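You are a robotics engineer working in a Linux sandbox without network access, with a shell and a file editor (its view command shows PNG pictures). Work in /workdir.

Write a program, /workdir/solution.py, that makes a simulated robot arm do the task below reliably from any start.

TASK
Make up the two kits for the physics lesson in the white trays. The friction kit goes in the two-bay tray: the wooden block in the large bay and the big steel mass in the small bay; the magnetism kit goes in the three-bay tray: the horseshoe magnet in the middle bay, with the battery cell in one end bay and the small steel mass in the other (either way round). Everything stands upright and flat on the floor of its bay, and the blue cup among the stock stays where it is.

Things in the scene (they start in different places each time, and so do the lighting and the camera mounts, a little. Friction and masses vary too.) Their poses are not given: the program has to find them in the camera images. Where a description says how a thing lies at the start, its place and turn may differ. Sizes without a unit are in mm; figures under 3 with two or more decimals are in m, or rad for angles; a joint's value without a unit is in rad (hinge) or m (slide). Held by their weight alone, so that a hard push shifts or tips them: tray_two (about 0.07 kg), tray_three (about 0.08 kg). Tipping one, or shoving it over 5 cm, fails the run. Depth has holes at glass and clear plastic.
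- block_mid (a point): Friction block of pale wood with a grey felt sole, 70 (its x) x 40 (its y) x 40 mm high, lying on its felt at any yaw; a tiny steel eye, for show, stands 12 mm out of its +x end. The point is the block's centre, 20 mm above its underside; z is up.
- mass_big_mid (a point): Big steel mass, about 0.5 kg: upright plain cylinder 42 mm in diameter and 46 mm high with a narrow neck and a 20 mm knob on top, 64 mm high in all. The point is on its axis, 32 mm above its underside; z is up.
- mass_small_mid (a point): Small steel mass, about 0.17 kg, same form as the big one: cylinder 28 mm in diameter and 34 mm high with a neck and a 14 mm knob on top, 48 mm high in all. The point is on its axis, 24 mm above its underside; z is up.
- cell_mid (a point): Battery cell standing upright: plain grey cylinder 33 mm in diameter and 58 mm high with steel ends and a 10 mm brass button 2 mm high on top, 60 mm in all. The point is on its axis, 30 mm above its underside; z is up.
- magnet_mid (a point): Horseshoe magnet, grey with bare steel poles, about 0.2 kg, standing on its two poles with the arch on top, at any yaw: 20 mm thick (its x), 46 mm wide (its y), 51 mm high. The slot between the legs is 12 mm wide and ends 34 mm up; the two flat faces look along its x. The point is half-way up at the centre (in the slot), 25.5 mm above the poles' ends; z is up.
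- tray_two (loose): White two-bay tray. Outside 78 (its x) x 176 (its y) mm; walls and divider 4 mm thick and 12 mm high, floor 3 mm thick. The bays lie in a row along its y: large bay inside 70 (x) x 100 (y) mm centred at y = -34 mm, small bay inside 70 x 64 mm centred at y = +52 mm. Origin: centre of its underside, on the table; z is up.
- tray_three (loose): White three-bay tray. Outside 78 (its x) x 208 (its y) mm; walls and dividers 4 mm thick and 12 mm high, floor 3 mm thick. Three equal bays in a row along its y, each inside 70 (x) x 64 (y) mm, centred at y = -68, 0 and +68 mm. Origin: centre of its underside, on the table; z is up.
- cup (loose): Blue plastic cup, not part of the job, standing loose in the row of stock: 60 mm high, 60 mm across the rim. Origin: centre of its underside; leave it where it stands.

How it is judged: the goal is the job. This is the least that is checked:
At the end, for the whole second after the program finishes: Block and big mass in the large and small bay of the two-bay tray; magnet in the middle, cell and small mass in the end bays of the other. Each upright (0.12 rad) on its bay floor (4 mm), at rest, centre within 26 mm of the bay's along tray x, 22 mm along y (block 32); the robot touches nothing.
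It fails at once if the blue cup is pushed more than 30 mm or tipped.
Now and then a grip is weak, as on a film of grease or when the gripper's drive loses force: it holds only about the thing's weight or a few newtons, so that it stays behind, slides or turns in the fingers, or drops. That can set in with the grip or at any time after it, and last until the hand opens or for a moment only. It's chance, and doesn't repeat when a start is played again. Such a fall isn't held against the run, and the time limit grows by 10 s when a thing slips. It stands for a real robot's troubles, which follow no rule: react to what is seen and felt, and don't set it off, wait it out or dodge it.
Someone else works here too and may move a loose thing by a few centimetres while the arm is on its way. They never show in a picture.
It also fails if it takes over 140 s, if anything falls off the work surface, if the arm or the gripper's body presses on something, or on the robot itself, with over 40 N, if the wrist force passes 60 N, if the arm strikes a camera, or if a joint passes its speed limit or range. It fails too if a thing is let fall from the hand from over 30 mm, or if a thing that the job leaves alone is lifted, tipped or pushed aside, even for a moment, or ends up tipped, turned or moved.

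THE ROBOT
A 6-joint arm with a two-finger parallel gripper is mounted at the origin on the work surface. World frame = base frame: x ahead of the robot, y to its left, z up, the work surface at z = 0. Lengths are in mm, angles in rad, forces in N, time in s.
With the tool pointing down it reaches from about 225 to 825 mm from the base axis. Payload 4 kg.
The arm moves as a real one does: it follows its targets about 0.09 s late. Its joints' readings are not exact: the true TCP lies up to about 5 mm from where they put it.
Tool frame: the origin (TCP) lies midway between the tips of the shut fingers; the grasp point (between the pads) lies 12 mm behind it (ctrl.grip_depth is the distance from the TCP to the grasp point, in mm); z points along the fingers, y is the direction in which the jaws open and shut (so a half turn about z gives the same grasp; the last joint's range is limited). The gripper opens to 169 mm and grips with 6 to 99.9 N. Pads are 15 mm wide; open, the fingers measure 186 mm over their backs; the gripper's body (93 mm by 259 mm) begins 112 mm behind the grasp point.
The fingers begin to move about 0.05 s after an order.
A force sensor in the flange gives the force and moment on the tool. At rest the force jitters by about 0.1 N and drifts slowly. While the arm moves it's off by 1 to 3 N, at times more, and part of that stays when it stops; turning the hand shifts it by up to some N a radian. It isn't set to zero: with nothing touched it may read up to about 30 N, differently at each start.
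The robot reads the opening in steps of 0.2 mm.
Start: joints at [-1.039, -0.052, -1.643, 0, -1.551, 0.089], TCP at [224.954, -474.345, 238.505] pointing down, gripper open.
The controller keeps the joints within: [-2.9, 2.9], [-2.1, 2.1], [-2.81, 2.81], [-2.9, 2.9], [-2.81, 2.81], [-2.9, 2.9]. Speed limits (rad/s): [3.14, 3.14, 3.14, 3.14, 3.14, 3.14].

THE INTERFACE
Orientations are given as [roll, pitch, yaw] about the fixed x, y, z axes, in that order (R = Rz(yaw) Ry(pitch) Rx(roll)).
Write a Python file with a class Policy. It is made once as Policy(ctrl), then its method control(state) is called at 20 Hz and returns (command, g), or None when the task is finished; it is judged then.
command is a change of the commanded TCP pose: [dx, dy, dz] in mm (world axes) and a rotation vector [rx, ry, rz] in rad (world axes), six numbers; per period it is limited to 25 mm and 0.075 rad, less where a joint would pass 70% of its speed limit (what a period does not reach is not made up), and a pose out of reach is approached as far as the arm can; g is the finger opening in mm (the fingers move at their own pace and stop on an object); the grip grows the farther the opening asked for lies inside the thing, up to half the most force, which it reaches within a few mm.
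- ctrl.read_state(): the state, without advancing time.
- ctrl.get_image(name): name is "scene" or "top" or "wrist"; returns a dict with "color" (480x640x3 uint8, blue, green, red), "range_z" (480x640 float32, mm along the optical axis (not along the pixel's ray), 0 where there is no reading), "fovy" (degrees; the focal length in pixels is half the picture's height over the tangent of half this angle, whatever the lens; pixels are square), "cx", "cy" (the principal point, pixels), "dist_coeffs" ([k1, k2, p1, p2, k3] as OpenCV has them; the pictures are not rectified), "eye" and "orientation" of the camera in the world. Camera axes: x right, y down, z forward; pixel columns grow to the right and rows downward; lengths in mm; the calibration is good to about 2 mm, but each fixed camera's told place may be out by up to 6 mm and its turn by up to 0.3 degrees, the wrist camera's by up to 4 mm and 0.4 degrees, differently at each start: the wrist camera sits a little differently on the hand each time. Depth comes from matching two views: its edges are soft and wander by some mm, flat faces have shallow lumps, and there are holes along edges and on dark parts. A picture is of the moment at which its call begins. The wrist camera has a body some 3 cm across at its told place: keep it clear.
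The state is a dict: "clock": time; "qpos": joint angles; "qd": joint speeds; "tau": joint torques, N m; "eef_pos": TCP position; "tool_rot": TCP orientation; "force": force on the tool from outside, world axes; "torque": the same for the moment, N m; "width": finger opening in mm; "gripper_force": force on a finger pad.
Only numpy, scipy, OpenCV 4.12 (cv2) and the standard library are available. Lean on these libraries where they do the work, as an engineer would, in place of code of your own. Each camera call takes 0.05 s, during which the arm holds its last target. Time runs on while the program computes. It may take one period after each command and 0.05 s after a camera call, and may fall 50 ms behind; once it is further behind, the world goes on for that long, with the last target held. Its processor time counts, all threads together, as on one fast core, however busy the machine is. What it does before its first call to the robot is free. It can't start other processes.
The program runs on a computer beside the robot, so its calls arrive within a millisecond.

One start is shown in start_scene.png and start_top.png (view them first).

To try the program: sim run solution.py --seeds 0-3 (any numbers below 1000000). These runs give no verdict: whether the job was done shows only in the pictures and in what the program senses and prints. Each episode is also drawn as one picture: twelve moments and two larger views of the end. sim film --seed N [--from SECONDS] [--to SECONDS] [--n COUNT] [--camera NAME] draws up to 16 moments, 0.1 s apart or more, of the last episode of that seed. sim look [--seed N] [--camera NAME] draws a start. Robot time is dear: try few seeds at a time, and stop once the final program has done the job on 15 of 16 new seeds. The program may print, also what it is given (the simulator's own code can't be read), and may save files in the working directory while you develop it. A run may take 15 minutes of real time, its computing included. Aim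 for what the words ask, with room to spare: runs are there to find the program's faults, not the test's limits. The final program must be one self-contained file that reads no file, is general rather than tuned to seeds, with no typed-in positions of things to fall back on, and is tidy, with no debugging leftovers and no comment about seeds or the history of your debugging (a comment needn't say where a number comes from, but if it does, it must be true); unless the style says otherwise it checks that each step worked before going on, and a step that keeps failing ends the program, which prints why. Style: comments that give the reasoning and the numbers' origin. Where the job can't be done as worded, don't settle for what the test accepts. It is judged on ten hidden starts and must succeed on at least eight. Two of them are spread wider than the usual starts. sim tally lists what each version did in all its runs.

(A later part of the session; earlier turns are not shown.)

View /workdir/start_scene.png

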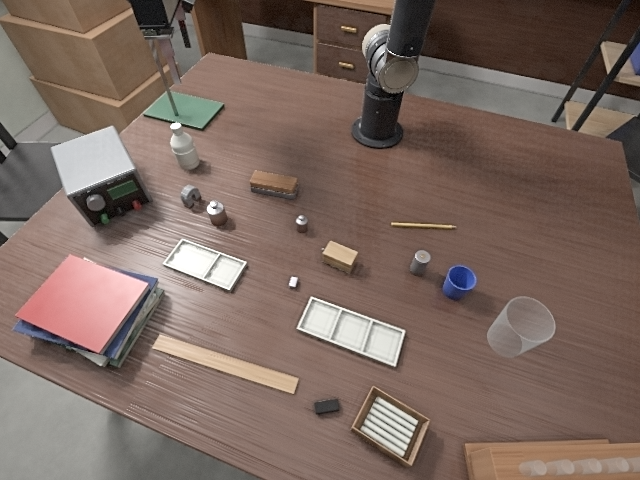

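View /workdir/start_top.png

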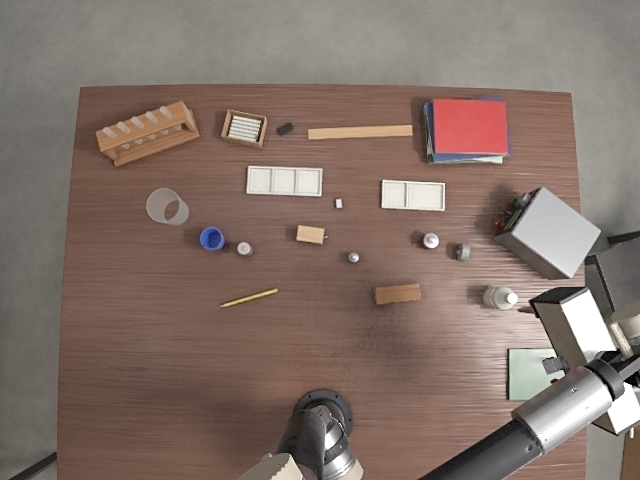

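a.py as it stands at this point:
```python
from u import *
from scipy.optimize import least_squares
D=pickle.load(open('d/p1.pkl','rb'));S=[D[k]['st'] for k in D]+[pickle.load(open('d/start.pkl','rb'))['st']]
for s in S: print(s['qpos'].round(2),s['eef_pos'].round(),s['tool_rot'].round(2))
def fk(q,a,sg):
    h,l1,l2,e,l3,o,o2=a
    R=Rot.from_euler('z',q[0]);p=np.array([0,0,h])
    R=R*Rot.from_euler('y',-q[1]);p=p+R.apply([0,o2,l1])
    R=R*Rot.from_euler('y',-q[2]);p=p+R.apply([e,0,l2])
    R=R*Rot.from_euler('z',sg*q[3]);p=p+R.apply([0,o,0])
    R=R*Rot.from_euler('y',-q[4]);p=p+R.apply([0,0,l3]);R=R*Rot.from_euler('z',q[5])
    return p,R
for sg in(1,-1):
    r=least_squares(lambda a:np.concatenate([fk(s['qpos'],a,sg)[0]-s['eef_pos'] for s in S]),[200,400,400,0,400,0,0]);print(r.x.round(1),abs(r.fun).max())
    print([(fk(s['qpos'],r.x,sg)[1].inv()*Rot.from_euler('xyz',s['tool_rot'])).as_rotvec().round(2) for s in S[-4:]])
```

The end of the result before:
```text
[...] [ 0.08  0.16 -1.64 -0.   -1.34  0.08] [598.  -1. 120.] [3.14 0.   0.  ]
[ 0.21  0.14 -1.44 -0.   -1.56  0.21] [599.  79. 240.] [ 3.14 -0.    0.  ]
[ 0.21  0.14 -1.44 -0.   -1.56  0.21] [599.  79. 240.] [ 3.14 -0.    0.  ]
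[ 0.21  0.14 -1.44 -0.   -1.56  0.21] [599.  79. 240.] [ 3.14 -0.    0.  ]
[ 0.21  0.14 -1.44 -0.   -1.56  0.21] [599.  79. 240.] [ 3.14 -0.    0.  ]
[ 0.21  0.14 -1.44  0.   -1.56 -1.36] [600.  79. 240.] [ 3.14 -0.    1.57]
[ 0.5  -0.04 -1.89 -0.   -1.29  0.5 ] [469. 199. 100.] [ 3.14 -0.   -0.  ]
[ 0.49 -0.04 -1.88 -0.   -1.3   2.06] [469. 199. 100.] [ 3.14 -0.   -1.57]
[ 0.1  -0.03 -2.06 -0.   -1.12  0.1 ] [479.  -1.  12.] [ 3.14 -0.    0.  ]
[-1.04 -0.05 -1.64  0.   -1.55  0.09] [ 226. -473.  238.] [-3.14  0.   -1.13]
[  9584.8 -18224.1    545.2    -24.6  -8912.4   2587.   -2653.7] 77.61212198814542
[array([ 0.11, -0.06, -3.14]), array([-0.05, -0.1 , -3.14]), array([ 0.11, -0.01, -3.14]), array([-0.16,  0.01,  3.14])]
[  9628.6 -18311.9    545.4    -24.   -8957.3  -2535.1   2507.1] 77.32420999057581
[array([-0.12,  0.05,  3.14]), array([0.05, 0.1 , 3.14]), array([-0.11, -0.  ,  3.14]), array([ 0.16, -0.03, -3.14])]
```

```bash
cd /workdir; sed -i "s/'y',-q\[1\]/'y',q[1]/; s/,o2,l1/,0,l1/; s/^for s in S: print.*//" a.py; python3 a.py
```

```text
[234.4 406.9 544.4  -0.  391.4 -46.5   0. ] 0.03507409718937993
[array([ 0.  , -0.  ,  3.14]), array([-0.  ,  0.  ,  3.14]), array([ 0.  , -0.  ,  3.14]), array([0.  , 0.  , 3.14])]
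[-1.977e+02  4.096e+02  5.445e+02 -2.000e-01 -3.800e+01 -4.730e+01
  0.000e+00] 1.901723268201124
[array([-0.01, -0.01,  3.14]), array([-0.  ,  0.  ,  3.14]), array([-0.  , -0.01,  3.14]), array([-0.  , -0.01, -3.14])]
```

```bash
cd /workdir; cat > solution.py <<'E'
"""Make up the friction kit and the magnetism kit in the two white trays.

The fixed cameras give a rough height map of the table and a first guess at where things are.
Everything the hand acts on is then measured with the wrist camera, by fitting the known shapes to
its depth picture.  Each thing goes round one loop: find it, grip it, carry it, lower it until it
touches, let go, look at the result.  The loop ends only when the thing is seen standing in its
bay, so one that was moved, left behind, dropped or tipped is simply taken up again as it lies.

Units are mm, rad, N and s.  Heights count from the table as the wrist camera last saw it.
A hand pose is (x, y, z, yaw, tilt): the TCP, the heading of the tool's x axis, and the lean of the
hand about its jaw axis, which always stays level.
"""
import cv2
import numpy as np
from scipy import ndimage
from scipy.optimize import least_squares
from scipy.spatial import cKDTree
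from scipy.spatial.transform import Rotation

PERIOD = 0.05
TIME_LIMIT = 140.0
LOOK_Z = 155.0       # the empty hand travels here: the bottle and power supply measure under 130
LOOK_AHEAD = 40.0    # a spot this far along tool x is seen steeply and clear of the fingers
CARRY_GAP = 22.0     # underside of a carried thing: 10 over the tray walls, so any fall is short
TRAY_FLOOR = 3.0
TRAY_WALL = 12.0
LOW = 15.0           # above the tray walls, below the lowest a thing can lie (the magnet, 20)
UPRIGHT = 0.09       # lean that counts as upright: 0.12 is allowed, less the noise of a fit
FINGER_WIDTH = 15.0
FINGER_THICK = 8.5   # (186 over the backs - 169 opening) / 2
SQUEEZE = 10.0       # asking for this much less than the thing's width gives the full grip
ATTEMPTS = 6         # per thing, before the program gives up


class Setback(Exception):
    """A step did not work; the thing has to be found and taken up again."""


class GiveUp(Exception):
    """The job cannot be finished."""


# ---------------------------------------------------------------------------------- geometry

def wrap(angle):
    return (angle + np.pi) % (2 * np.pi) - np.pi


def heading(v):
    return np.arctan2(v[1], v[0])


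def along(yaw):
    return np.array([np.cos(yaw), np.sin(yaw)])


def turn(axes, angles):
    return Rotation.from_euler(axes, angles).as_matrix()


def hand_rotation(yaw, tilt):
    return turn("xyz", [np.pi, tilt, yaw])


def grid(*axes):
    return np.stack(np.meshgrid(*axes, indexing="ij"), -1).reshape(-1, len(axes))


def thin(points, most):
    return points[::len(points) // most + 1]


def square(size):
    return np.ones((size, size), np.uint8)


def yaws_near(xy, yaws):
    """The same headings, unwound about the arm's own heading, as the last joint needs them."""
    return heading(xy) + wrap(np.asarray(yaws) - heading(xy))


def reachable(pose):
    """Whether the arm takes this pose well away from full stretch, wrist lock and joint limits.

    The link lengths were fitted to the robot's own joint and TCP readings.  Its 46 mm sideways
    offset is left out; the margins cover that.
    """
    shoulder, upper, fore, hand = 234.4, 406.9, 544.4, 391.4
    rot = hand_rotation(*pose[3:])
    wrist = pose[:3] - hand * rot[:, 2] - [0, 0, shoulder]
    span, radius = np.linalg.norm(wrist), np.hypot(*wrist[:2])
    if radius < 230 or span > 910:
        return False
    pitch = np.arctan2(radius, wrist[2]) + np.arccos(
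        np.clip((span**2 + fore**2 - upper**2) / (2 * span * fore), -1, 1))
    local = turn("yz", [pitch, heading(wrist)]).T @ rot @ turn("z", np.pi)
    roll, bend, spin = Rotation.from_matrix(local).as_euler("ZYZ")
    return abs(roll) < 1.4 and 0.5 < bend < 2.4 and abs(spin) < 2.45


def hand_points(opening):
    """Points on the hand's outline in the tool frame; the fingers' sizes above the pads and the
    body's offset were read from depth pictures of the hand."""
    half = opening / 2
    blade = grid([-FINGER_WIDTH / 2, 0, FINGER_WIDTH / 2], [half, half + FINGER_THICK],
                 np.arange(0, -70, -11))
    shank = grid([-12, 12], [half, half + 14], [-72, -95, -118])
    body = grid([-62, -31, 0, 31], np.linspace(0, 130, 7), [-123, -160])
    side = np.vstack([blade, shank, body])
    return np.vstack([side, side * [1, -1, 1], [[85, 17, -208]]])   # the last one is the camera


# ---------------------------------------------------------------------------------- shapes

def prism(*gaps):
    """Signed distance to a solid, from the signed distances along its independent axes."""
    gaps = np.stack(gaps)
    return np.sqrt((np.maximum(gaps, 0) ** 2).sum(0)) + np.minimum(gaps.max(0), 0)


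def cylinder(p, radius, low, high):
    return prism(np.hypot(p[:, 0], p[:, 1]) - radius, np.maximum(low - p[:, 2], p[:, 2] - high))


def block_shape(p):
    return prism(*(np.abs(p) - [35, 20, 20]).T)


def knobbed_shape(radius, body, knob, height):
    """A cylinder with a narrower one on top; a neck under a knob hardly shows in depth."""
    half = height / 2
    return lambda p: np.minimum(cylinder(p, radius, -half, body - half),
                                cylinder(p, knob, 0, half))


def magnet_shape(p):
    """Legs and arch run from radius 6 to 23 about a centre 28 above the poles."""
    radius = np.hypot(p[:, 1], np.maximum(p[:, 2] - 2.5, 0))
    return prism(np.abs(p[:, 0]) - 10, np.abs(radius - 14.5) - 8.5, -25.5 - p[:, 2])


class Thing:
    """One item of stock: its shape about its mid point, and the pose it was last seen in."""

    def __init__(self, name, shape, size, hold, jaw_axes=None):
        self.name, self.shape, self.size = name, shape, np.array(size, float)
        self.hold = np.array([0, 0, hold])   # the spot to grip, near the centre of mass
        self.jaw_axes = jaw_axes             # own axes the jaws may shut along; None if round
        self.rot = self.pos = None
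        self.tray = self.bay = None
        points = grid(*(np.linspace(-s / 2, s / 2, 15) for s in self.size))
        depth = shape(points)
        self.core = thin(points[depth < -2], 400)
        self.skin = points[np.abs(depth) < 0.9]

    def distance(self, points, rot, pos):
        return self.shape((points - pos) @ rot)

    def outline(self, rot=None, pos=None):
        return self.skin @ (self.rot if rot is None else rot).T + (self.pos if pos is None else pos)

    @property
    def lean(self):
        return np.arccos(np.clip(self.rot[2, 2], -1, 1))

    def resting_turns(self):
        """Ways it can lie on the table, upright first; a block looks the same on any long face."""
        if self.shape is block_shape:
            return [np.eye(3)]
        on_edge = [turn("x", np.pi / 2)] if self.jaw_axes else []
        return [np.eye(3), turn("y", np.pi / 2)] + on_edge

    def fit(self, points, rot, pos):
        """Refine a pose on depth points.  A weak pull to the start fixes what they leave open."""
        points = thin(points, 350)

        def pose(x):
            return Rotation.from_rotvec(x[3:] / 30).as_matrix() @ rot, pos + x[:3]

        def residual(x):
            return np.r_[self.distance(points, *pose(x)), 0.25 * x]

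        return pose(least_squares(residual, np.zeros(6), loss="cauchy", f_scale=1.5,
                                  x_scale=5.0, max_nfev=15, ftol=2e-3).x)

    def misfit(self, view, points, rot, pos):
        """Share of the points off the surface plus share of the solid the camera sees through."""
        stray = np.mean(np.abs(self.distance(points, rot, pos)) > 2.5)
        underside = self.outline(rot, pos)[:, 2].min()
        return stray + view.seen_through(self.core @ rot.T + pos) + max(0, -underside - 3) / 10

    def best_fit(self, view, points, starts, most):
        """Refine the most promising few starts; returns (misfit, rot, pos)."""
        sample = thin(points, 120)
        starts = sorted(starts, key=lambda s: np.minimum(abs(self.distance(sample, *s)), 6).mean())
        fits = [self.fit(points, *start) for start in starts[:most]]
        return min(((self.misfit(view, points, *f), *f) for f in fits), key=lambda f: f[0])

    def match(self, view, points):
        """Best pose for a blob: upright if that explains it well, else any way it can lie."""
        top = np.percentile(points[:, 2], 98)
        centre, _, _ = cv2.minAreaRect(points[points[:, 2] > top / 2, :2].astype(np.float32))
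        best = (np.inf, None, None)
        for index, rest in enumerate(self.resting_turns()):
            half = (self.skin @ rest[2]).max()
            if best[0] < 0.12 or not -7 < top - 2 * half < 22:
                continue
            yaws = np.arange(16 if index or self.jaw_axes else 1) * np.pi / 8
            starts = [(turn("z", yaw) @ rest, np.r_[centre, top - half]) for yaw in yaws]
            best = min(best, self.best_fit(view, points, starts, 4 if index else 1),
                       key=lambda f: f[0])
        return best

    def unlikeness(self, extent):
        """How far a blob's (length, width, height) is from this thing's, upright preferred."""
        costs = []
        for index, rest in enumerate(self.resting_turns()):
            x, y, z = np.abs(rest) @ self.size
            costs.append(np.abs(extent - [max(x, y), min(x, y), z]) @ [0.6, 0.6, 1] + 8 * (index > 0))
        return min(costs)


class Tray:
    """A tray as its wall centre lines: long walls at x = +-37, cross walls at the given y."""

    def __init__(self, name, cross):
        self.name, self.cross = name, np.array(cross, float)
        self.half = self.cross[-1] + 2
        self.xy = self.yaw = None
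        self.flip_known = np.allclose(self.cross, -self.cross[::-1])

    def local(self, xy):
        return (xy - self.xy) @ turn("z", self.yaw)[:2, :2]

    def bay_centre(self, bay):
        return self.xy + self.cross[bay:bay + 2].mean() * along(self.yaw + np.pi / 2)

    def wall_distance(self, offsets, yaw):
        x, y = (offsets @ turn("z", yaw)[:2, :2]).T
        x = np.abs(x) - 37
        to_long = np.hypot(x, np.maximum(np.abs(y) - self.cross[-1], 0))
        return np.minimum(to_long, np.hypot(np.maximum(x, 0), np.abs(y[:, None] - self.cross).min(1)))

    def holds(self, thing, bay):
        """Whether the thing stands upright on the floor of the bay, inside its walls."""
        outline = thing.outline()
        x, y = self.local(outline[:, :2]).T
        slack = 1.0   # a thing that touches a wall may be measured just inside it
        return (thing.lean < UPRIGHT and abs(thing.pos[2] - thing.size[2] / 2 - TRAY_FLOOR) < 3.5
                and np.abs(x).max() < 35 + slack and y.min() > self.cross[bay] + 2 - slack
                and y.max() < self.cross[bay + 1] - 2 + slack)

    def measure(self, view):
        """Update the pose from the walls in a wrist view; returns whether they were found.

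        The search covers 60 mm and 0.4 rad, as someone may have moved the tray.  Floor seen where
        a wall should be counts against a pose, which keeps it from locking on one bay off.
        """
        cell, reach, margin = 2.0, 56, 30
        points = view.points[view.valid]
        index = np.rint((points[:, :2] - self.xy) / cell).astype(int) + reach + margin
        size = 2 * (reach + margin) + 1
        inside = ((index >= 0) & (index < size)).all(1)
        points, index = points[inside], index[inside]
        wall = (points[:, 2] > 7.5) & (points[:, 2] < LOW)
        evidence = np.zeros((size, size), np.float32)
        evidence[tuple(index[points[:, 2] < 5.5].T)] = -1
        evidence[tuple(index[wall].T)] = 1
        evidence[tuple(index[points[:, 2] >= LOW].T)] = 0

        offsets = grid(*[np.arange(-reach, reach + 1) * cell] * 2)
        straight = (self.wall_distance(offsets, 0) < 1.5).reshape(2 * reach + 1, -1).astype(np.float32)
        yaws = self.yaw + np.linspace(-0.4, 0.4, 21)
        best = (0, None, None, None)
        for yaw in yaws if self.flip_known else np.r_[yaws, yaws + np.pi]:
            spin = cv2.getRotationMatrix2D((reach, reach), np.degrees(yaw), 1)
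            template = cv2.warpAffine(straight, spin, straight.shape)
            _, score, _, (j, i) = cv2.minMaxLoc(cv2.matchTemplate(evidence, template, cv2.TM_CCORR))
            if score > best[0]:
                seen = (np.abs(evidence[i:i + len(template), j:j + len(template)]) * template).sum()
                best = (score, seen, self.xy + (np.array([i, j]) - margin) * cell, yaw)
        score, seen, xy, yaw = best
        if score < 70 or score < 0.6 * seen:   # two sides of a bay, and 80 % of what is seen agrees
            return False
        walls = points[wall, :2]
        walls = thin(walls[self.wall_distance(walls - xy, yaw) < 5], 600)
        x = least_squares(lambda x: np.r_[self.wall_distance(walls - xy - x[:2], yaw + x[2] / 80), 0.3 * x],
                          np.zeros(3), loss="soft_l1", f_scale=2.0, max_nfev=10).x
        self.xy, self.yaw, self.flip_known = xy + x[:2], yaw + x[2] / 80, True
        return True


# ---------------------------------------------------------------------------------- seeing

class Lens:
    """Pixel rays and projection of one camera."""

    def __init__(self, image):
        self.focal = 240 / np.tan(np.radians(image["fovy"]) / 2)
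        self.matrix = np.array([[self.focal, 0, image["cx"]], [0, self.focal, image["cy"]], [0, 0, 1]])
        self.distortion = np.asarray(image["dist_coeffs"], float)
        self.rays = np.ones((480, 640, 3), np.float32)
        pixels = grid(np.arange(480.0), np.arange(640.0))[:, None, ::-1].astype(np.float32)
        self.rays[..., :2] = cv2.undistortPoints(pixels, self.matrix, self.distortion).reshape(480, 640, 2)


class View:
    """One picture as points, levelled so that the table is z = 0."""

    def __init__(self, image, lens, rot, eye, pivot):
        """The table's apparent slope comes from a small error in the camera's told turn; it is
        undone by turning about the pivot, the point whose place is known best."""
        self.lens, self.color = lens, image["color"]
        self.depth = cv2.medianBlur(image["range_z"], 3)
        self.valid = self.depth > 0
        local = lens.rays * self.depth[..., None]
        sample = local[::8, ::8][self.valid[::8, ::8]] @ rot.T + eye
        design = np.c_[sample[:, :2] - pivot[:2], np.ones(len(sample))]
        plane = np.zeros(3)
        noise = max(1.5, eye[2] / 250)   # the table scatters by 0.9 mm from the wrist, 3 from the top
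        for band in (20, 3 * noise, 1.5 * noise, noise, noise):
            table = np.abs(sample[:, 2] - design @ plane) < band
            plane = np.linalg.lstsq(design[table], sample[table, 2], rcond=None)[0]
        level = Rotation.from_rotvec([-plane[1], plane[0], 0]).as_matrix()
        self.table_z = plane[2]
        self.rot, self.eye = level @ rot, level @ (eye - pivot) + pivot - [0, 0, self.table_z]
        self.points = cv2.transform(local, np.c_[self.rot, self.eye])

    def mask_out(self, mask, border):
        self.valid &= cv2.dilate(mask.astype(np.uint8), square(2 * border + 1)) == 0

    def drop_edges(self):
        """Depth smears across a step, leaving points in mid-air; drop the steepest pixels."""
        nearest = cv2.erode(np.where(self.depth > 0, self.depth, np.float32(1e4)), square(3))
        self.valid &= cv2.dilate(self.depth, square(3)) - nearest < 9 * self.depth / self.lens.focal

    def project(self, points):
        """Rows, columns and depths of points; those outside the picture land on its border."""
        local = (points - self.eye) @ self.rot
        x, y = (local[:, :2] / local[:, 2:]).T
        scale = self.lens.focal * (1 + self.lens.distortion[0] * np.minimum(x * x + y * y, 1.5))
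        rows = np.clip(np.rint(y * scale + self.lens.matrix[1, 2]), 0, 479).astype(int)
        cols = np.clip(np.rint(x * scale + self.lens.matrix[0, 2]), 0, 639).astype(int)
        return rows, cols, local[:, 2]

    def seen_through(self, points):
        rows, cols, depth = self.project(points)
        seen = self.valid[rows, cols]
        return np.sum(seen & (self.depth[rows, cols] > depth + 2)) / max(seen.sum(), 1)

    def blobs(self, known):
        """Point sets of stock size, without the points that belong to the known things."""
        mask = self.valid & (self.points[..., 2] > LOW)
        for thing in known:
            mask[mask] = thing.distance(self.points[mask], thing.rot, thing.pos) > 4
        # A mass's knob is cut off from its body by dropped edge pixels; growing the mask rejoins them.
        labels, _ = ndimage.label(cv2.dilate(mask.astype(np.uint8), square(5)))
        found = []
        for label, box in enumerate(ndimage.find_objects(labels), 1):
            points = self.points[box][mask[box] & (labels[box] == label)].astype(float)
            if len(points) > 120:
                found.append(points)
        return found


class HeightMap:
    """Heights over the part of the table the arm works on."""

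    CELL = 4.0
    ORIGIN = np.array([120.0, -640.0])
    SHAPE = (200, 320)
    GLASS_HEIGHT = 130.0   # glass gives no depth; take it to be as tall as the tallest clutter

    def __init__(self):
        self.solid = np.zeros(self.SHAPE, np.float32)
        self.glass = np.zeros(self.SHAPE, np.uint8)
        self.xy = (grid(*map(np.arange, self.SHAPE)) * self.CELL + self.ORIGIN).reshape(*self.SHAPE, 2)

    def index(self, xy):
        cells = np.rint((xy - self.ORIGIN) / self.CELL).astype(int)
        return tuple(np.clip(cells[..., k], 0, self.SHAPE[k] - 1) for k in (0, 1))

    def raster(self, view):
        """Highest point in each cell, -inf where the view shows nothing."""
        points = view.points[view.valid]
        seen = np.full(self.solid.size, -np.inf, np.float32)
        np.maximum.at(seen, np.ravel_multi_index(self.index(points[:, :2]), self.SHAPE), points[:, 2])
        seen = seen.reshape(self.SHAPE)
        seen[[0, -1]] = seen[:, [0, -1]] = -np.inf   # what lies outside was piled on the border
        return seen

    def overwrite(self, view):
        seen = self.raster(view)
        self.solid = np.where(np.isfinite(seen), seen, self.solid)

    def merge_changes(self, view):
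        """Take from a fixed camera only what differs by more than its 12 mm or so of error."""
        seen = self.raster(view)
        added = (seen > cv2.dilate(self.solid, square(7)) + 12) & (seen > LOW)
        added = cv2.morphologyEx(added.astype(np.uint8), cv2.MORPH_OPEN, square(2)) > 0
        bare = cv2.dilate(np.where(np.isfinite(seen), seen, np.float32(np.inf)), square(7)) < LOW
        self.solid = np.where(added | (bare & (self.solid > LOW)), seen, self.solid)

    def mark_glass(self, view):
        """Large holes in the top view's depth are glass; their rays meet the table at its foot."""
        holes = cv2.morphologyEx((view.depth == 0).astype(np.uint8), cv2.MORPH_OPEN, square(7))
        labels, count = ndimage.label(holes)
        for label in range(1, count + 1):
            rays = view.lens.rays[labels == label] @ view.rot.T
            if 250 < len(rays) < 5000:
                feet = view.eye[:2] - rays[:, :2] * view.eye[2] / rays[:, 2:]
                cells = np.stack(self.index(feet)[::-1], -1).astype(np.int32)
                cv2.fillConvexPoly(self.glass, cv2.convexHull(cells), 1)

    def erase(self, thing):
        """Forget a thing that is about to be moved, and the blurred fringe round it."""
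        mask = np.zeros(self.SHAPE, np.uint8)
        mask[self.index(thing.outline()[:, :2])] = 1
        self.solid[(cv2.dilate(mask, square(5)) > 0) & (self.solid > LOW)] = 0

    @property
    def heights(self):
        return np.maximum(self.solid, self.glass * np.float32(self.GLASS_HEIGHT))

    def room(self, level):
        """Distance from each cell to the nearest one that is higher than the level."""
        free = (self.heights <= level).astype(np.uint8)
        return cv2.distanceTransform(free, cv2.DIST_L2, 5) * self.CELL

    def obstacles(self, xy):
        """Search tree of everything within the hand's span of a spot, filled down to the table."""
        heights = self.heights
        near = (heights > 7.5) & (np.linalg.norm(self.xy - xy, axis=-1) < 230)
        tops = np.c_[self.xy[near], heights[near]]
        layers = [tops[tops[:, 2] > drop] - [0, 0, drop] for drop in range(0, 130, 8)]
        return cKDTree(np.vstack(layers + [[[0, 0, -1e3]]]), balanced_tree=False, compact_nodes=False)

    def candidates(self, thing):
        """Places of blobs about the thing's size, likeliest first."""
        labels, count = ndimage.label(self.solid > LOW + 2)
        found = []
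        for label in range(1, count + 1):
            cells = labels == label
            if 12 < cells.sum() < 450:
                centre, sides, _ = cv2.minAreaRect(self.xy[cells].astype(np.float32))
                extent = np.r_[sorted(sides, reverse=True), np.percentile(self.solid[cells], 93)]
                found.append((thing.unlikeness(extent), np.array(centre)))
        return [xy for cost, xy in sorted(found, key=lambda f: f[0])
                if cost < 70 and reachable(np.r_[xy, LOOK_Z, heading(xy), 0])]


def spot_trays(view, heights, trays):
    """First guess at both trays: low white rectangles of the right length in the top view."""
    rows, cols, _ = view.project(np.c_[heights.xy.reshape(-1, 2), np.full(heights.solid.size, 8.0)])
    white = np.log(view.color.min(2)[rows, cols] + np.float32(20)).reshape(heights.SHAPE)
    white[heights.heights > 22] = np.median(white)
    reach = 32
    offsets = grid(*[np.arange(-reach, reach + 1) * heights.CELL] * 2)
    padded = cv2.copyMakeBorder(white, *[reach] * 4, cv2.BORDER_REPLICATE)
    yaws = np.linspace(-np.pi / 2, np.pi / 2, 24, endpoint=False)
    scores = []
    for tray in trays:
        maps = []
        for yaw in yaws:
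            gap = (np.abs(offsets @ turn("z", yaw)[:2, :2]) - [39, tray.half]).max(1)
            inside, rim = gap < 0, (gap > 0) & (gap < 14)
            template = (inside / inside.sum() - rim / rim.sum()).reshape(2 * reach + 1, -1)
            maps.append(cv2.matchTemplate(padded, template.astype(np.float32), cv2.TM_CCORR))
        scores.append(np.array(maps))

    def peak(score):
        k, i, j = np.unravel_index(score.argmax(), score.shape)
        return score[k, i, j], heights.xy[i, j], yaws[k]

    # Either template also answers to the other tray, so settle both together.
    options = []
    for first in (0, 1):
        one = peak(scores[first])
        other = peak(scores[1 - first] * (np.linalg.norm(heights.xy - one[1], axis=-1) > 75))
        options.append((other, one) if first else (one, other))
    for tray, (_, xy, yaw) in zip(trays, max(options, key=lambda pair: pair[0][0] + pair[1][0])):
        tray.xy, tray.yaw = xy, yaw


def shows_button(view, cell):
    """Whether the end of the cell taken for its top has the brass button: yellow against steel."""
    disc = grid(*[np.linspace(-8, 8, 13)] * 2)
    rows, cols, _ = view.project(np.c_[disc, np.full(len(disc), 29.0)] @ cell.rot.T + cell.pos)
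    blue, _, red = view.color[rows, cols].T.astype(float)
    yellow = (red - blue) / (red + blue + 20)
    return np.percentile(yellow, 90) - np.percentile(yellow, 25) > 0.08


# ---------------------------------------------------------------------------------- planning

def clearance(tree, pose, opening):
    """Least distance from the hand to the surroundings, and a cost for all its near passes."""
    points = hand_points(opening) @ hand_rotation(*pose[3:]).T + pose[:3]
    gaps = np.minimum(tree.query(points, distance_upper_bound=30)[0], 30)
    return min(gaps.min(), points[:, 2].min()), np.exp(-gaps / 5).sum()


def plan_grasp(thing, heights, yaw_now):
    """The hand pose, thing width and opening with the most room, or None.

    A thing that has fallen over is gripped with the hand leaning part of the way towards its top,
    so that leaning the hand the other way stands it up.
    """
    up = thing.rot[:, 2]
    if thing.jaw_axes:
        ways = [(heading(thing.rot[:, axis]) + side, thing.size[axis], 6.0 * rank)
                for rank, axis in enumerate(thing.jaw_axes) if abs(thing.rot[2, axis]) < 0.6
                for side in (np.pi / 2, -np.pi / 2)]
    elif thing.lean < 2 * UPRIGHT:
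        ways = [(yaw_now + k * np.pi / 12, thing.size[0], 0.0) for k in range(24)]
    else:
        ways = [(heading(up) + side, thing.size[0], 0.0) for side in (0, np.pi)]
    tree, hold = heights.obstacles(thing.pos[:2]), thing.pos + thing.rot @ thing.hold
    best = (np.inf, None)
    for yaw, width, dislike in ways:
        yaw = yaws_near(hold, yaw)
        lean = np.arctan2(up[:2] @ along(yaw), up[2])
        if abs(lean) < 0.6:
            tilts = [0.0]
        else:
            tilts = np.sign(lean) * np.clip(abs(lean) / 2 + np.array([0, -0.2, 0.15]), 0, 0.95)
        for rank, tilt in enumerate(tilts):
            for shallow, depth in enumerate((7, 3, 0, -4)):   # tips this far past the spot to grip
                pose = np.r_[hold + depth * hand_rotation(yaw, tilt)[:, 2], yaw, tilt]
                for tight, play in enumerate((20, 10)):
                    gap, crowding = clearance(tree, pose, width + play)
                    cost = (crowding + dislike + rank + 3 * shallow + 4 * tight
                            + 0.5 * abs(yaw - yaw_now) + 0.5 * abs(yaw - heading(hold)))
                    if gap > 2.5 and cost < best[0] and reachable(pose):
                        best = (cost, (pose, width, width + play))
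                if best[0] < 3 * (shallow + 1):
                    break
    return best[1]


class Grip:
    """How a thing sits in the hand: its pose in the tool frame, and the opening that holds it."""

    def __init__(self, thing, hand, width):
        rot = hand_rotation(*hand[3:])
        self.thing, self.width = thing, width
        self.rot, self.pos = rot.T @ thing.rot, rot.T @ (thing.pos - hand[:3])

    def thing_pose(self, hand):
        rot = hand_rotation(*hand[3:])
        return rot @ self.rot, hand[:3] + rot @ self.pos

    def underside(self, hand):
        return self.thing.outline(*self.thing_pose(hand))[:, 2].min()

    @property
    def upright_tilt(self):
        """The hand tilt that stands the thing up; a lean within the fit's noise is left alone.
        One that is nearly upside down is laid on its side first."""
        tilt = -np.arctan2(self.rot[0, 2], -self.rot[2, 2])
        if abs(tilt) > 1.2:
            return tilt - np.sign(tilt) * np.pi / 2 * np.round(abs(tilt) / (np.pi / 2))
        return tilt if abs(tilt) > 0.06 else 0.0

    def hand_for(self, xy, floor, yaw):
        """The hand pose that sets the thing down at a spot."""
        hand = np.array([0, 0, 0, yaw, self.upright_tilt])
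        hand[:3] = np.r_[xy - self.thing_pose(hand)[1][:2], floor - self.underside(hand)]
        return hand

    def yaws_for(self, tray):
        """Hand headings that square the thing with a tray; the block only fits lengthwise."""
        if not self.thing.jaw_axes:
            return tray.yaw + np.arange(12) * np.pi / 6
        own = heading((hand_rotation(0, self.upright_tilt) @ self.rot)[:, 0])
        quarters = (1, 3) if self.thing.shape is block_shape else (0, 1, 2, 3)
        return tray.yaw - own + np.array(quarters) * np.pi / 2


def plan_set_down(grip, heights, xy, floor, yaws, yaw_now):
    """The hand pose with the most room for setting the thing down at a spot, or None."""
    tree, best = heights.obstacles(xy), (np.inf, None)
    for yaw in yaws_near(xy, yaws):
        pose = grip.hand_for(xy, floor, yaw)
        gap, crowding = clearance(tree, pose, grip.width + 10)
        cost = crowding + 1.5 * abs(yaw - yaw_now) + abs(yaw - heading(xy))
        if gap > 2.5 and cost < best[0] and reachable(pose):
            best = (cost, pose)
    return best[1]


def plan_parking(grip, heights, hand):
    """The nearest bare patch of table where the thing can be put down, or None."""
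    here = grip.thing_pose(hand)[1][:2]
    spots = heights.xy[::5, ::5][heights.room(7.5)[::5, ::5] > 60]
    spots = spots[(np.abs(np.linalg.norm(spots, axis=1) - 500) < 200) & (np.abs(spots[:, 1]) < 380)]
    for xy in spots[np.argsort(np.linalg.norm(spots - here, axis=1))][:24:3]:
        pose = plan_set_down(grip, heights, xy, 0.0, hand[3] + np.arange(12) * np.pi / 6, hand[3])
        if pose is not None:
            return pose
    return None


def plan_carry(grip, heights, start, goal):
    """A curve from start to goal, as (middle control point, height for the thing's underside).

    Going round things at a low height is preferred to going over them: a thing that slips then
    falls a short way, mostly stays upright, and does not land on anything.
    """
    u = np.linspace(0, 1, 31)[:, None]
    mids = (start[:2] + goal[:2]) / 2 + grid(*[np.linspace(-300, 300, 13)] * 2)
    curves = (1 - u) ** 2 * start[:2] + 2 * u * (1 - u) * mids[:, None] + u**2 * goal[:2]
    hand = hand_points(grip.width)
    load = np.vstack([grip.thing.outline(grip.rot, grip.pos), hand[hand[:, 2] > -70]])
    load = cv2.convexHull((load @ hand_rotation(0, goal[4]).T)[:, :2].astype(np.float32))[:, 0]
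    load = np.vstack([load, (load + np.roll(load, 1, 0)) / 2, [[0, 0]]])
    yaws = start[3] + u[:, 0] * (goal[3] - start[3])
    swept = heights.index(curves[:, :, None] + np.einsum("uij,pj->upi", turn("z", yaws)[:, :2, :2], load))
    room = heights.room(LOW + 1)[swept].min(2)
    under = cv2.dilate(heights.heights, square(3))[swept].max((1, 2))
    # Close neighbours at the two ends cannot be avoided; elsewhere ask for 20 mm, to cover the
    # fixed cameras' error, or else go over the top.
    steps = np.linalg.norm(np.diff(curves, axis=1), axis=2)
    run = np.c_[np.zeros(len(mids)), steps.cumsum(1)]
    need = np.minimum(6 + 0.2 * np.minimum(run, run[:, -1:] - run), 20)
    wide = cv2.dilate(heights.heights, square(11))[swept].max((1, 2))
    gap = np.where((room >= need).all(1), CARRY_GAP, np.maximum(CARRY_GAP, np.maximum(under, wide) + 15))
    over_walls = (heights.room(7.5)[swept].min(2) < 1)[:, 1:]
    risk = 2 * np.clip(1 - room[:, 1:] / 55, 0, 1) + 0.7 * over_walls
    radius = np.linalg.norm(curves, axis=2)
    outside = (radius.min(1) < min(290, radius[0, 0], radius[0, -1]) - 1) | (radius.max(1) > 810)
    best = np.argmin((steps * (1 + risk)).sum(1) + 10 * gap + 1e5 * outside)
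    return mids[best], gap[best]


# ---------------------------------------------------------------------------------- the program

class Policy:
    def __init__(self, ctrl):
        cv2.setNumThreads(1)
        self.two = Tray("two-bay tray", [-86, 18, 86])
        self.three = Tray("three-bay tray", [-102, -34, 34, 102])
        self.block = Thing("block", block_shape, (70, 40, 40), 1, jaw_axes=(1, 0))
        self.big = Thing("big mass", knobbed_shape(21, 46, 10, 64), (42, 42, 64), -7)
        self.magnet = Thing("magnet", magnet_shape, (20, 46, 51), 1.5, jaw_axes=(0, 1))
        self.cell = Thing("cell", knobbed_shape(16.5, 58, 5, 60), (33, 33, 60), -3)
        self.small = Thing("small mass", knobbed_shape(14, 34, 7, 48), (28, 28, 48), -4)
        self.things = [self.big, self.block, self.magnet, self.cell, self.small]
        self.heights = HeightMap()
        self.lenses = {}
        self.table_z = 0.0               # the table's height in the robot's own readings
        self.deadline = TIME_LIMIT

        self.ctrl = ctrl
        self.state = ctrl.read_state()
        self.sent_pos = np.array(self.state["eef_pos"], float)
        self.sent_rot = turn("xyz", self.state["tool_rot"])
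        self.pose = np.r_[self.sent_pos, self.state["tool_rot"][2], 0.0]
        self.opening = self.state["width"]
        self.steps = self.job()

    def control(self, state):
        self.state = state
        try:
            return next(self.steps, None)
        except GiveUp as reason:
            self.report(f"giving up: {reason}")
            return None

    def report(self, text):
        print(f"[{self.state['clock']:5.1f} s] {text}")

    # ------------------------------------------------------------------------------ cameras

    def picture(self, name):
        image = self.ctrl.get_image(name)
        if name not in self.lenses:
            self.lenses[name] = Lens(image)
        return image, self.lenses[name], turn("xyz", image["orientation"]), np.array(image["eye"])

    def fixed_view(self, name):
        """A fixed camera's view with the arm and whatever it holds taken out."""
        image, lens, rot, eye = self.picture(name)
        view = View(image, lens, rot, eye, eye)
        x, y, z = cv2.split(view.points)
        arm = (z > 138) | ((z > LOW) & (np.hypot(x - float(self.pose[0]), y - float(self.pose[1])) < 60))
        view.mask_out(view.valid & arm, 5)
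        if name == "scene":
            view.drop_edges()
        return view

    def calibrate_wrist(self):
        """Find the wrist camera's place on the hand from the open fingers.

        Their inner faces lie at y = +-width / 2 and their near sides at x = half a pad's width.
        With that, what the camera measures is right relative to the fingers, whatever the errors
        of the mount and of the joint readings.
        """
        image, lens, rot, eye = self.picture("wrist")
        tool, half = turn("xyz", self.state["tool_rot"]), self.state["width"] / 2
        self.mount_rot, self.mount_pos = tool.T @ rot, tool.T @ (eye - self.state["eef_pos"])
        points = (lens.rays * image["range_z"][..., None]).reshape(-1, 3) @ self.mount_rot.T + self.mount_pos
        points = points[(np.abs(points[:, 2] + 32) < 22) & (np.abs(points[:, 0]) < 16)]
        errors = []
        for side in (-1, 1):
            x, y, _ = points[np.abs(side * points[:, 1] - half - 3) < 14].T
            if len(x) < 100:
                raise GiveUp("the wrist camera does not see the fingers")
            edge = np.percentile(x, 85)
            face = np.median(y[(x < edge - 3) & (x > edge - 12)])
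            errors.append([np.median(x[side * (y - face) > 2.5]) - FINGER_WIDTH / 2, face - side * half, 0])
        self.mount_pos -= np.mean(errors, 0)

    def wrist_view(self):
        """The wrist camera's view with the hand taken out; the hand must be at rest."""
        state = self.ctrl.read_state()
        image, lens, _, _ = self.picture("wrist")
        tool, tcp = turn("xyz", state["tool_rot"]), np.array(state["eef_pos"])
        view = View(image, lens, tool @ self.mount_rot, tcp + tool @ self.mount_pos, tcp)
        x, y, z = cv2.split(cv2.transform(lens.rays * view.depth[..., None],
                                          np.c_[self.mount_rot, self.mount_pos]))
        beyond = np.abs(y) - state["width"] / 2
        fingers = (np.abs(x) < 15) & (beyond > -1.5) & (beyond < 16) & (z < 4)
        view.mask_out(view.valid & (fingers | (z < -100)), 2)
        view.drop_edges()
        view.in_tool = (x, beyond, z)
        self.pose[2] += self.table_z - view.table_z
        self.table_z = view.table_z
        view.hand = np.r_[tcp - [0, 0, self.table_z], self.pose[3:]]
        return view

    def look(self):
        view = self.wrist_view()
        self.heights.overwrite(view)
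        return view

    # ------------------------------------------------------------------------------ moving

    def command(self, pose):
        """The step towards a pose, kept inside the controller's 25 mm and 0.075 rad a period."""
        shift = pose[:3] + [0, 0, self.table_z] - self.sent_pos
        spin = Rotation.from_matrix(hand_rotation(*pose[3:]) @ self.sent_rot.T).as_rotvec()
        scale = 1 / max(1, np.linalg.norm(shift) / 24, np.linalg.norm(spin) / 0.072)
        self.pose = np.array(pose, float)
        self.sent_pos = self.sent_pos + scale * shift
        self.sent_rot = Rotation.from_rotvec(scale * spin).as_matrix() @ self.sent_rot
        return np.r_[shift, spin] * scale, self.opening

    def wait(self, seconds):
        for _ in range(round(seconds / PERIOD)):
            yield self.command(self.pose)

    def follow(self, curve, speed, alarm=None, turn_rate=1.1):
        """Run along curve(u), u from 0 to 1, starting and stopping smoothly.

        Returns False if the alarm stopped it.  The default turn rate keeps the last joint, which
        also takes up the base's swing, under the speed at which the controller drops motion.
        """
        u = np.linspace(0, 1, 41)
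        steps = np.diff([curve(k) for k in u], axis=0)
        cost = np.maximum(np.linalg.norm(steps[:, :3], axis=1) / speed,
                          np.linalg.norm(steps[:, 3:], axis=1) / turn_rate) + 1e-6
        cruise = np.r_[0, cost.cumsum()]
        ramp = np.clip(speed / 800, 0.15, 0.45)
        duration = max(cruise[-1] + ramp, 2 * np.sqrt(cruise[-1] * ramp))
        times = np.linspace(0, duration, 200)
        progress = np.sin(np.pi / 2 * np.clip(np.minimum(times, duration - times) / ramp, 0, 1)).cumsum()
        t, clock = 0.0, self.ctrl.read_state()["clock"] - PERIOD
        while t < duration:
            # A picture taken on the way costs a period, which the next step makes up.
            now = self.ctrl.read_state()["clock"]
            t, clock = t + np.clip(now - clock, PERIOD, 2 * PERIOD), now
            done = np.interp(t, times, progress / progress[-1])
            yield self.command(curve(np.interp(done * cruise[-1], cruise, u)))
            if alarm and alarm():
                return False
        return True

    def move(self, goal, speed=380.0, alarm=None):
        start, goal = self.pose.copy(), np.array(goal, float)
        return (yield from self.follow(lambda u: start + u * (goal - start), speed, alarm))

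    def move_to_height(self, z, speed=300.0, alarm=None):
        return (yield from self.move(np.r_[self.pose[:2], z, self.pose[3:]], speed, alarm))

    def settle(self):
        """Let the arm catch up; if the controller dropped part of a move, make it up."""
        for _ in range(3):
            yield from self.wait(0.2)
            pos, rot = np.array(self.state["eef_pos"]), turn("xyz", self.state["tool_rot"])
            if (np.linalg.norm(pos - self.sent_pos) < 5
                    and Rotation.from_matrix(rot @ self.sent_rot.T).magnitude() < 0.02):
                return
            yield from self.wait(0.3)
            self.sent_pos = np.array(self.state["eef_pos"], float)
            self.sent_rot = turn("xyz", self.state["tool_rot"])

    def set_jaws(self, opening, rate):
        """Ramp the opening, so that a pad meets or leaves a thing without knocking it."""
        while abs(opening - self.opening) > 1e-6:
            self.opening += np.clip(opening - self.opening, -rate * PERIOD, rate * PERIOD)
            yield self.command(self.pose)
        yield from self.wait(0.2)

    def push_alarm(self, newtons):
        """An alarm for a rise in the upward force, counted from now as the sensor is not zeroed."""
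        base = self.state["force"][2]
        return lambda: self.state["force"][2] - base > newtons

    def back_off(self, distance):
        """Take the target back at once to just above where the hand really is."""
        z = self.state["eef_pos"][2] - self.table_z + distance
        yield self.command(np.r_[self.pose[:2], z, self.pose[3:]])
        yield from self.wait(0.2)

    def travel(self, goal):
        """Take the empty hand to a pose at look height, rising first."""
        if self.pose[2] < LOOK_Z - 10:
            yield from self.move_to_height(LOOK_Z)
        yield from self.move(goal)
        yield from self.settle()

    def look_at(self, xy, yaw=None):
        yaw = heading(xy) if yaw is None else yaw
        self.opening = max(self.opening, 70.0) if self.pose[2] > 100 else self.opening
        yield from self.travel(np.r_[xy - LOOK_AHEAD * along(yaw), LOOK_Z, yaw, 0])
        return self.look()

    # ------------------------------------------------------------------------------ finding

    def recognise(self, thing, view, xy, radius):
        """Update the thing's pose from the blobs within a radius of a spot; returns whether found."""
        known = [t for t in self.things if t is not thing and t.pos is not None]
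        blobs = [(np.linalg.norm(np.median(b[:, :2], 0) - xy), b) for b in view.blobs(known)]
        best = (0.4, None, None)   # right shapes score under 0.2, wrong ones mostly over 0.6
        for distance, points in sorted(blobs, key=lambda b: b[0]):
            if distance < radius and best[0] > 0.2:
                best = min(best, thing.match(view, points), key=lambda f: f[0])
        if best[1] is None:
            return False
        misfit, rot, pos = best
        if thing.shape is block_shape:
            rot = max((rot @ turn("x", k * np.pi / 2) for k in range(4)), key=lambda r: r[2, 2])
        elif thing is self.cell and thing.rot is not None and rot[2, 2] < 0.5:
            # Depth cannot tell a lying cell's ends apart, so keep to the end taken for its top.
            rot = rot if rot[:, 2] @ thing.rot[:, 2] > 0 else rot @ turn("x", np.pi)
        thing.rot, thing.pos = rot, pos
        return True

    def find(self, thing):
        """Get the thing into the wrist camera's view: where it was, else at each likely blob."""
        if thing.pos is not None:
            view = yield from self.look_at(thing.pos[:2])
            if self.recognise(thing, view, thing.pos[:2], 200):
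                return
        for fresh in (False, True):
            if fresh:   # swing to the nearer side, out of the top camera's way, and map afresh
                side = np.copysign(0.9, self.pose[1])
                yield from self.travel(np.r_[400 * along(side), 240, side, 0])
                self.heights.overwrite(self.fixed_view("top"))
            others = [t.pos[:2] for t in self.things if t is not thing and t.pos is not None]
            places = [xy for xy in self.heights.candidates(thing)
                      if all(np.linalg.norm(xy - other) > 20 for other in others)]
            for xy in places[:3]:
                view = yield from self.look_at(xy)
                if self.recognise(thing, view, xy, 110):
                    return
        raise GiveUp(f"the {thing.name} cannot be found")

    def find_tray(self, tray):
        """Measure a tray from above; returns the view."""
        for _ in range(2):
            view = yield from self.look_at(tray.xy, yaws_near(tray.xy, tray.yaw + np.pi * (
                abs(wrap(tray.yaw - heading(tray.xy))) > np.pi / 2)))
            if tray.measure(view):
                return view
        raise GiveUp(f"the {tray.name} is not where it was seen")

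    def in_bay(self, thing):
        return thing.pos is not None and thing.bay is not None and thing.tray.holds(thing, thing.bay)

    # ------------------------------------------------------------------------------ handling

    def line_up(self, thing):
        """Bring the open fingers just above the thing; returns the grasp pose and its width.

        It is measured again from there, until it is where the plan had it: someone may have moved
        it while the arm was on its way.
        """
        for _ in range(4):
            self.heights.erase(thing)
            plan = plan_grasp(thing, self.heights, self.pose[3])
            if plan is None:
                raise Setback("no room for the fingers")
            pose, width, self.opening = plan
            above = np.r_[pose[:2], max(thing.outline()[:, 2].max() + 14, pose[2] + 25), pose[3:]]
            # Stay over the 64 mm stock until the hand is in place.
            if np.abs(above - self.pose)[[0, 1, 3, 4]] @ [1, 1, 60, 200] > 15:
                if self.pose[2] < 90:
                    yield from self.move_to_height(100.0)
                yield from self.move(np.r_[above[:2], self.safe_height(above), above[3:]])
            yield from self.move(above, 250.0)
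            yield from self.settle()
            rot, pos, view = thing.rot, thing.pos, self.look()
            if not self.recognise(thing, view, pos[:2], 90):
                raise Setback("it is no longer under the hand")
            if thing is self.cell and thing.lean > 1 and not self.button_checked:
                self.button_checked = True
                if not shows_button(view, thing):
                    thing.rot = thing.rot @ turn("x", np.pi)
                    continue
            axis = thing.jaw_axes[0] if thing.jaw_axes else 2
            turned = np.linalg.norm(np.cross(rot[:, axis], thing.rot[:, axis]))
            pose[:3] += thing.pos - pos
            self.heights.erase(thing)
            gap, _ = clearance(self.heights.obstacles(pose[:2]), pose, self.opening)
            if np.linalg.norm(thing.pos - pos) < 6 and turned < 0.12 and gap > 1.5:
                return pose, width
        raise Setback("it does not keep still")

    def safe_height(self, goal):
        """A TCP height at which the fingers clear everything between here and a pose nearby."""
        line = np.linspace(self.pose[:2], goal[:2], 20)
        return max(85.0, cv2.dilate(self.heights.heights, square(31))[self.heights.index(line)].max() + 20)

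    def pick(self, thing):
        """Grip the thing and lift it clear of the table; returns the grip."""
        pose, width = yield from self.line_up(thing)
        yield from self.move(np.r_[pose[:2], self.pose[2], pose[3:]], 60.0)
        # The arm yields about 6.5 N/mm and lags 0.09 s: at this speed a blow stays under 40 N.
        if not (yield from self.move(pose, 42.0, self.push_alarm(7.0))):
            yield from self.back_off(2.5)
            if self.pose[2] > pose[2] + 9:
                raise Setback("the fingers met something on the way down")
        yield from self.wait(0.1)
        yield from self.set_jaws(width - SQUEEZE, 80.0)
        if abs(self.state["width"] - width) > 4:
            missed = self.state["width"]
            yield from self.set_jaws(width + 16, 150.0)
            raise Setback(f"the jaws shut to {missed:.0f} mm, not {width:.0f}")
        return Grip(thing, np.r_[self.state["eef_pos"] - np.array([0, 0, self.table_z]), self.pose[3:]],
                    self.state["width"])

    def emptied(self, grip):
        return self.state["width"] < grip.width - 0.7 * SQUEEZE

    def inspect(self, grip):
        """Measure how the thing sits in the hand; returns (grip or None, view, its pixels)."""
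        view, thing = self.wrist_view(), grip.thing
        x, beyond, z = view.in_tool
        mask = view.valid & (beyond < 0) & (np.abs(x) < 50) & (z < 50) & (view.points[..., 2] > LOW)
        rot, pos = grip.thing_pose(view.hand)
        mask[mask] = thing.distance(view.points[mask], rot, pos) < 28
        points = view.points[mask].astype(float)
        if len(points) < 100:
            return None, view, mask
        best = thing.best_fit(view, points, [(rot, pos)], 1)
        if best[0] > 0.25:   # between flat pads it can only have slid down or swung about the jaw axis
            jaw = hand_rotation(*view.hand[3:])[:, 1]
            starts = [(Rotation.from_rotvec(swing * jaw).as_matrix() @ rot, pos - [0, 0, slid])
                      for swing in np.linspace(-1.5, 1.5, 11) for slid in (0, 8, 16, 24, 32)]
            best = min(best, thing.best_fit(view, points, starts, 4), key=lambda f: f[0])
        if best[0] > 0.5:
            return None, view, mask
        _, thing.rot, thing.pos = best
        mask[mask] = np.abs(thing.distance(points, thing.rot, thing.pos)) < 2.5
        return Grip(thing, view.hand, grip.width), view, mask

    def slip_alarm(self, grip, view, mask):
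        """An alarm for the thing moving in the hand.

        The jaws show at once when it is gone.  Sliding or turning shows only in the wrist camera,
        where the depth of a firmly held thing does not change; that is checked every other step.
        """
        depth, calls = view.depth[mask], [0]

        def alarm():
            calls[0] += 1
            if abs(self.state["width"] - grip.width) > 2:
                return True
            if calls[0] % 2:
                return False
            now = self.ctrl.get_image("wrist")["range_z"][mask]
            return np.mean((now > 0) & (np.abs(now - depth) > 4)) > 0.3
        return alarm

    def carry(self, grip, goal, view, mask):
        """Take the thing to just above a set-down pose; returns False if it slipped."""
        alarm = self.slip_alarm(grip, view, mask)
        mid, gap = plan_carry(grip, self.heights, self.pose, goal)
        height = max(gap - grip.underside(np.r_[0, 0, 0, 0, tilt])
                     for tilt in np.linspace(self.pose[4], goal[4], 5))
        if abs(goal[4]) > 0.3 or abs(self.pose[4]) > 0.3:
            height += 45   # a leaning hand brings its body down among the other things
        if height > self.pose[2] + 3 and not (yield from self.move_to_height(height, 150.0, alarm)):
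            return False
        start, end = self.pose.copy(), np.r_[goal[:2], height, goal[3:]]

        def curve(u):
            pose = start + u * (end - start)
            pose[:2] = (1 - u) ** 2 * start[:2] + 2 * u * (1 - u) * mid + u**2 * end[:2]
            return pose

        # Below about 250 mm/s a thing that lands flat has too little energy to topple, even the magnet.
        return (yield from self.follow(curve, 160.0, alarm, turn_rate=0.8))

    def lower(self, grip, floor):
        """Lower the thing until it touches, and let go."""
        touch_z = self.pose[2] - grip.underside(self.pose) + floor
        touched = False
        if self.pose[2] > touch_z + 30:
            yield from self.move_to_height(touch_z + 25, 80.0, self.push_alarm(8.0))
        if self.pose[2] > touch_z + 6:
            touched = not (yield from self.move_to_height(touch_z + 4, 35.0, self.push_alarm(6.0)))
        if not touched:
            # In a weak grip the thing slides up the pads without a push to feel, so stop 4 mm late.
            yield from self.move_to_height(min(touch_z - 4, self.pose[2]), 12.0, self.push_alarm(3.0))
        yield from self.back_off(0.0)
        yield from self.release(grip)

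    def release(self, grip):
        yield from self.set_jaws(grip.width + 11, 70.0)
        grip.thing.rot, grip.thing.pos = grip.thing_pose(self.pose)
        yield from self.move_to_height(self.pose[2] + 45, 150.0)

    def deliver(self, thing, grip):
        """Carry a gripped thing to its bay and set it down, or somewhere safe if that fails."""
        tray = thing.tray
        lifted = yield from self.move_to_height(self.pose[2] + CARRY_GAP - grip.underside(self.pose), 80.0)
        for name in ("top", "scene"):
            self.heights.merge_changes(self.fixed_view(name))
        self.heights.erase(thing)
        slips = 0
        for _ in range(6):
            yield from self.settle()
            held, view, mask = (None, None, None) if self.emptied(grip) else self.inspect(grip)
            if held is None:
                yield from self.lost(grip)
            slid = np.linalg.norm(held.pos - grip.pos)
            grip = held
            if grip.underside(view.hand) < 8:
                yield from self.lower(grip, grip.underside(view.hand))
                raise Setback("it slid out of the grip")
            view.mask_out(mask, 4)
            self.heights.overwrite(view)
            self.heights.erase(thing)
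            arrived = np.linalg.norm(thing.pos[:2] - tray.bay_centre(thing.bay)) < 70
            if arrived and not tray.measure(view):
                self.report(f"the {tray.name} is hard to see from here")
            floor = TRAY_FLOOR
            goal = plan_set_down(grip, self.heights, tray.bay_centre(thing.bay), floor,
                                 grip.yaws_for(tray), self.pose[3])
            if goal is None or slips > 1:
                floor, goal = 0.0, plan_parking(grip, self.heights, self.pose)
            if goal is None:
                raise GiveUp(f"there is nowhere to put the {thing.name} down")
            if np.abs(goal - self.pose)[[0, 1, 3, 4]] @ [1, 1, 60, 100] < 12:
                yield from self.move(np.r_[goal[:2], self.pose[2], goal[3:]], 60.0)
                yield from self.lower(grip, floor)
                return
            if not (yield from self.carry(grip, goal, view, mask)):
                slips += 1
                self.report(f"the {thing.name} moved in the hand")
        yield from self.lower(grip, 0.0)
        raise Setback("it could not be lined up with its bay")

    def lost(self, grip):
        """The thing is not in the hand as it should be: let go no higher than needed."""
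        if not self.emptied(grip):
            yield from self.lower(grip, 0.0)
        else:
            yield from self.release(grip)
        raise Setback("it slipped out of the hand")

    # ------------------------------------------------------------------------------ the job

    def put_away(self, thing):
        self.button_checked = False
        for attempt in range(ATTEMPTS + 1):
            yield from self.find(thing)
            if self.in_bay(thing):
                self.report(f"the {thing.name} stands in its bay")
                return
            if attempt == ATTEMPTS:
                raise GiveUp(f"the {thing.name} is not in its bay after {ATTEMPTS} attempts")
            if thing.bay is None:
                self.choose_end_bay(thing)
            try:
                grip = yield from self.pick(thing)
                self.button_checked = False
                yield from self.deliver(thing, grip)
            except Setback as reason:
                self.report(f"{thing.name}: {reason}")

    def choose_end_bay(self, thing):
        """The first of cell and small mass takes the nearer end bay, which leaves the other."""
        taken = [t.bay for t in (self.cell, self.small)]
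        thing.bay = min((bay for bay in (0, 2) if bay not in taken),
                        key=lambda bay: np.linalg.norm(self.three.bay_centre(bay) - thing.pos[:2]))

    def check_tray(self, tray):
        """Look a finished tray over; returns the things that are not as they should be."""
        view = yield from self.find_tray(tray)
        things = [t for t in self.things if t.tray is tray]
        return [t for t in things
                if not (self.recognise(t, view, tray.bay_centre(t.bay), 40) and self.in_bay(t))]

    def job(self):
        for thing, tray, bay in ((self.block, self.two, 0), (self.big, self.two, 1),
                                 (self.magnet, self.three, 1), (self.cell, self.three, None),
                                 (self.small, self.three, None)):
            thing.tray, thing.bay = tray, bay
        top = self.fixed_view("top")
        self.heights.overwrite(top)
        self.heights.mark_glass(top)
        spot_trays(top, self.heights, (self.two, self.three))
        self.calibrate_wrist()
        trays = sorted((self.two, self.three), key=lambda t: np.linalg.norm(t.xy - self.pose[:2]))
        # A tall stand is close to the start: draw away from it before turning or sinking.
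        away = trays[0].xy - self.pose[:2]
        yield from self.move(np.r_[self.pose[:2] + 130 * away / np.linalg.norm(away), self.pose[2:]])
        for tray in trays:
            yield from self.find_tray(tray)

        pending = self.things
        for _ in range(3):
            for thing in pending:
                yield from self.put_away(thing)
            pending = []
            for tray in (self.three, self.two):
                pending += yield from self.check_tray(tray)
            if not pending:
                self.report("both kits are made up")
                return
        raise GiveUp("still out of place: " + ", ".join(t.name for t in pending))
E
cat > off.py <<'E'
import time, pickle, numpy as np, cv2, solution as S
D=pickle.load(open('d/p1.pkl','rb')); D0=pickle.load(open('d/start.pkl','rb'))
class C:
    cur=D0
    def read_state(s): return s.cur['st']
    def get_image(s,n): return s.cur[n]
c=C(); t=time.time(); P=S.Policy(c); print('init',time.time()-t)
def T(n,f):
    t=time.process_time(); r=f(); print(n,round(time.process_time()-t,3)); return r
top=T('top',lambda:P.fixed_view('top'));T('ow',lambda:P.heights.overwrite(top));T('gl',lambda:P.heights.mark_glass(top))
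T('spot',lambda:S.spot_trays(top,P.heights,(P.two,P.three)));print(P.two.xy,P.two.yaw,P.three.xy,P.three.yaw)
T('cal',P.calibrate_wrist);print(P.mount_pos)
for t in P.things: print(t.name,np.round(P.heights.candidates(t)).tolist(),len(t.core),len(t.skin))
for k in ('t1','h1','h2','h3','s1','g70'):
    c.cur=D[k]; st=D[k]['st'];P.pose=np.r_[st['eef_pos'],st['tool_rot'][2],0]; v=T('look '+k,P.look)
    for tr in (P.two,P.three): print(T('m',lambda:tr.measure(v)),tr.xy.round(1),round(tr.yaw,3))
    for b in v.blobs([]):
        o=[]
        t0=time.time()
        for t in P.things:
            m,r,p=t.match(v,b); o.append(f'{t.name} {m:.2f}'+(f' {p.round(1)} lean {np.arccos(r[2,2]):.2f}' if m<.4 else ''))
        print('  ',len(b),b.mean(0).round(),o,round(time.time()-t0,2))
c.cur=D['s1'];P.pose=np.r_[470,-220,240,0,0.]
for n in('top','scene'): T(n,lambda:P.heights.merge_changes(P.fixed_view(n)))
cv2.imwrite('m.png',cv2.resize(cv2.applyColorMap(np.clip(P.heights.heights*3,0,255).astype(np.uint8),cv2.COLORMAP_TURBO)[::-1,::-1],None,fx=4,fy=4,interpolation=0))
for k in D:
    st=D[k]['st'];print(S.reachable(np.r_[st['eef_pos'],st['tool_rot'][2],0]),end=' ')
E
OPENBLAS_NUM_THREADS=1 python3 off.py
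```

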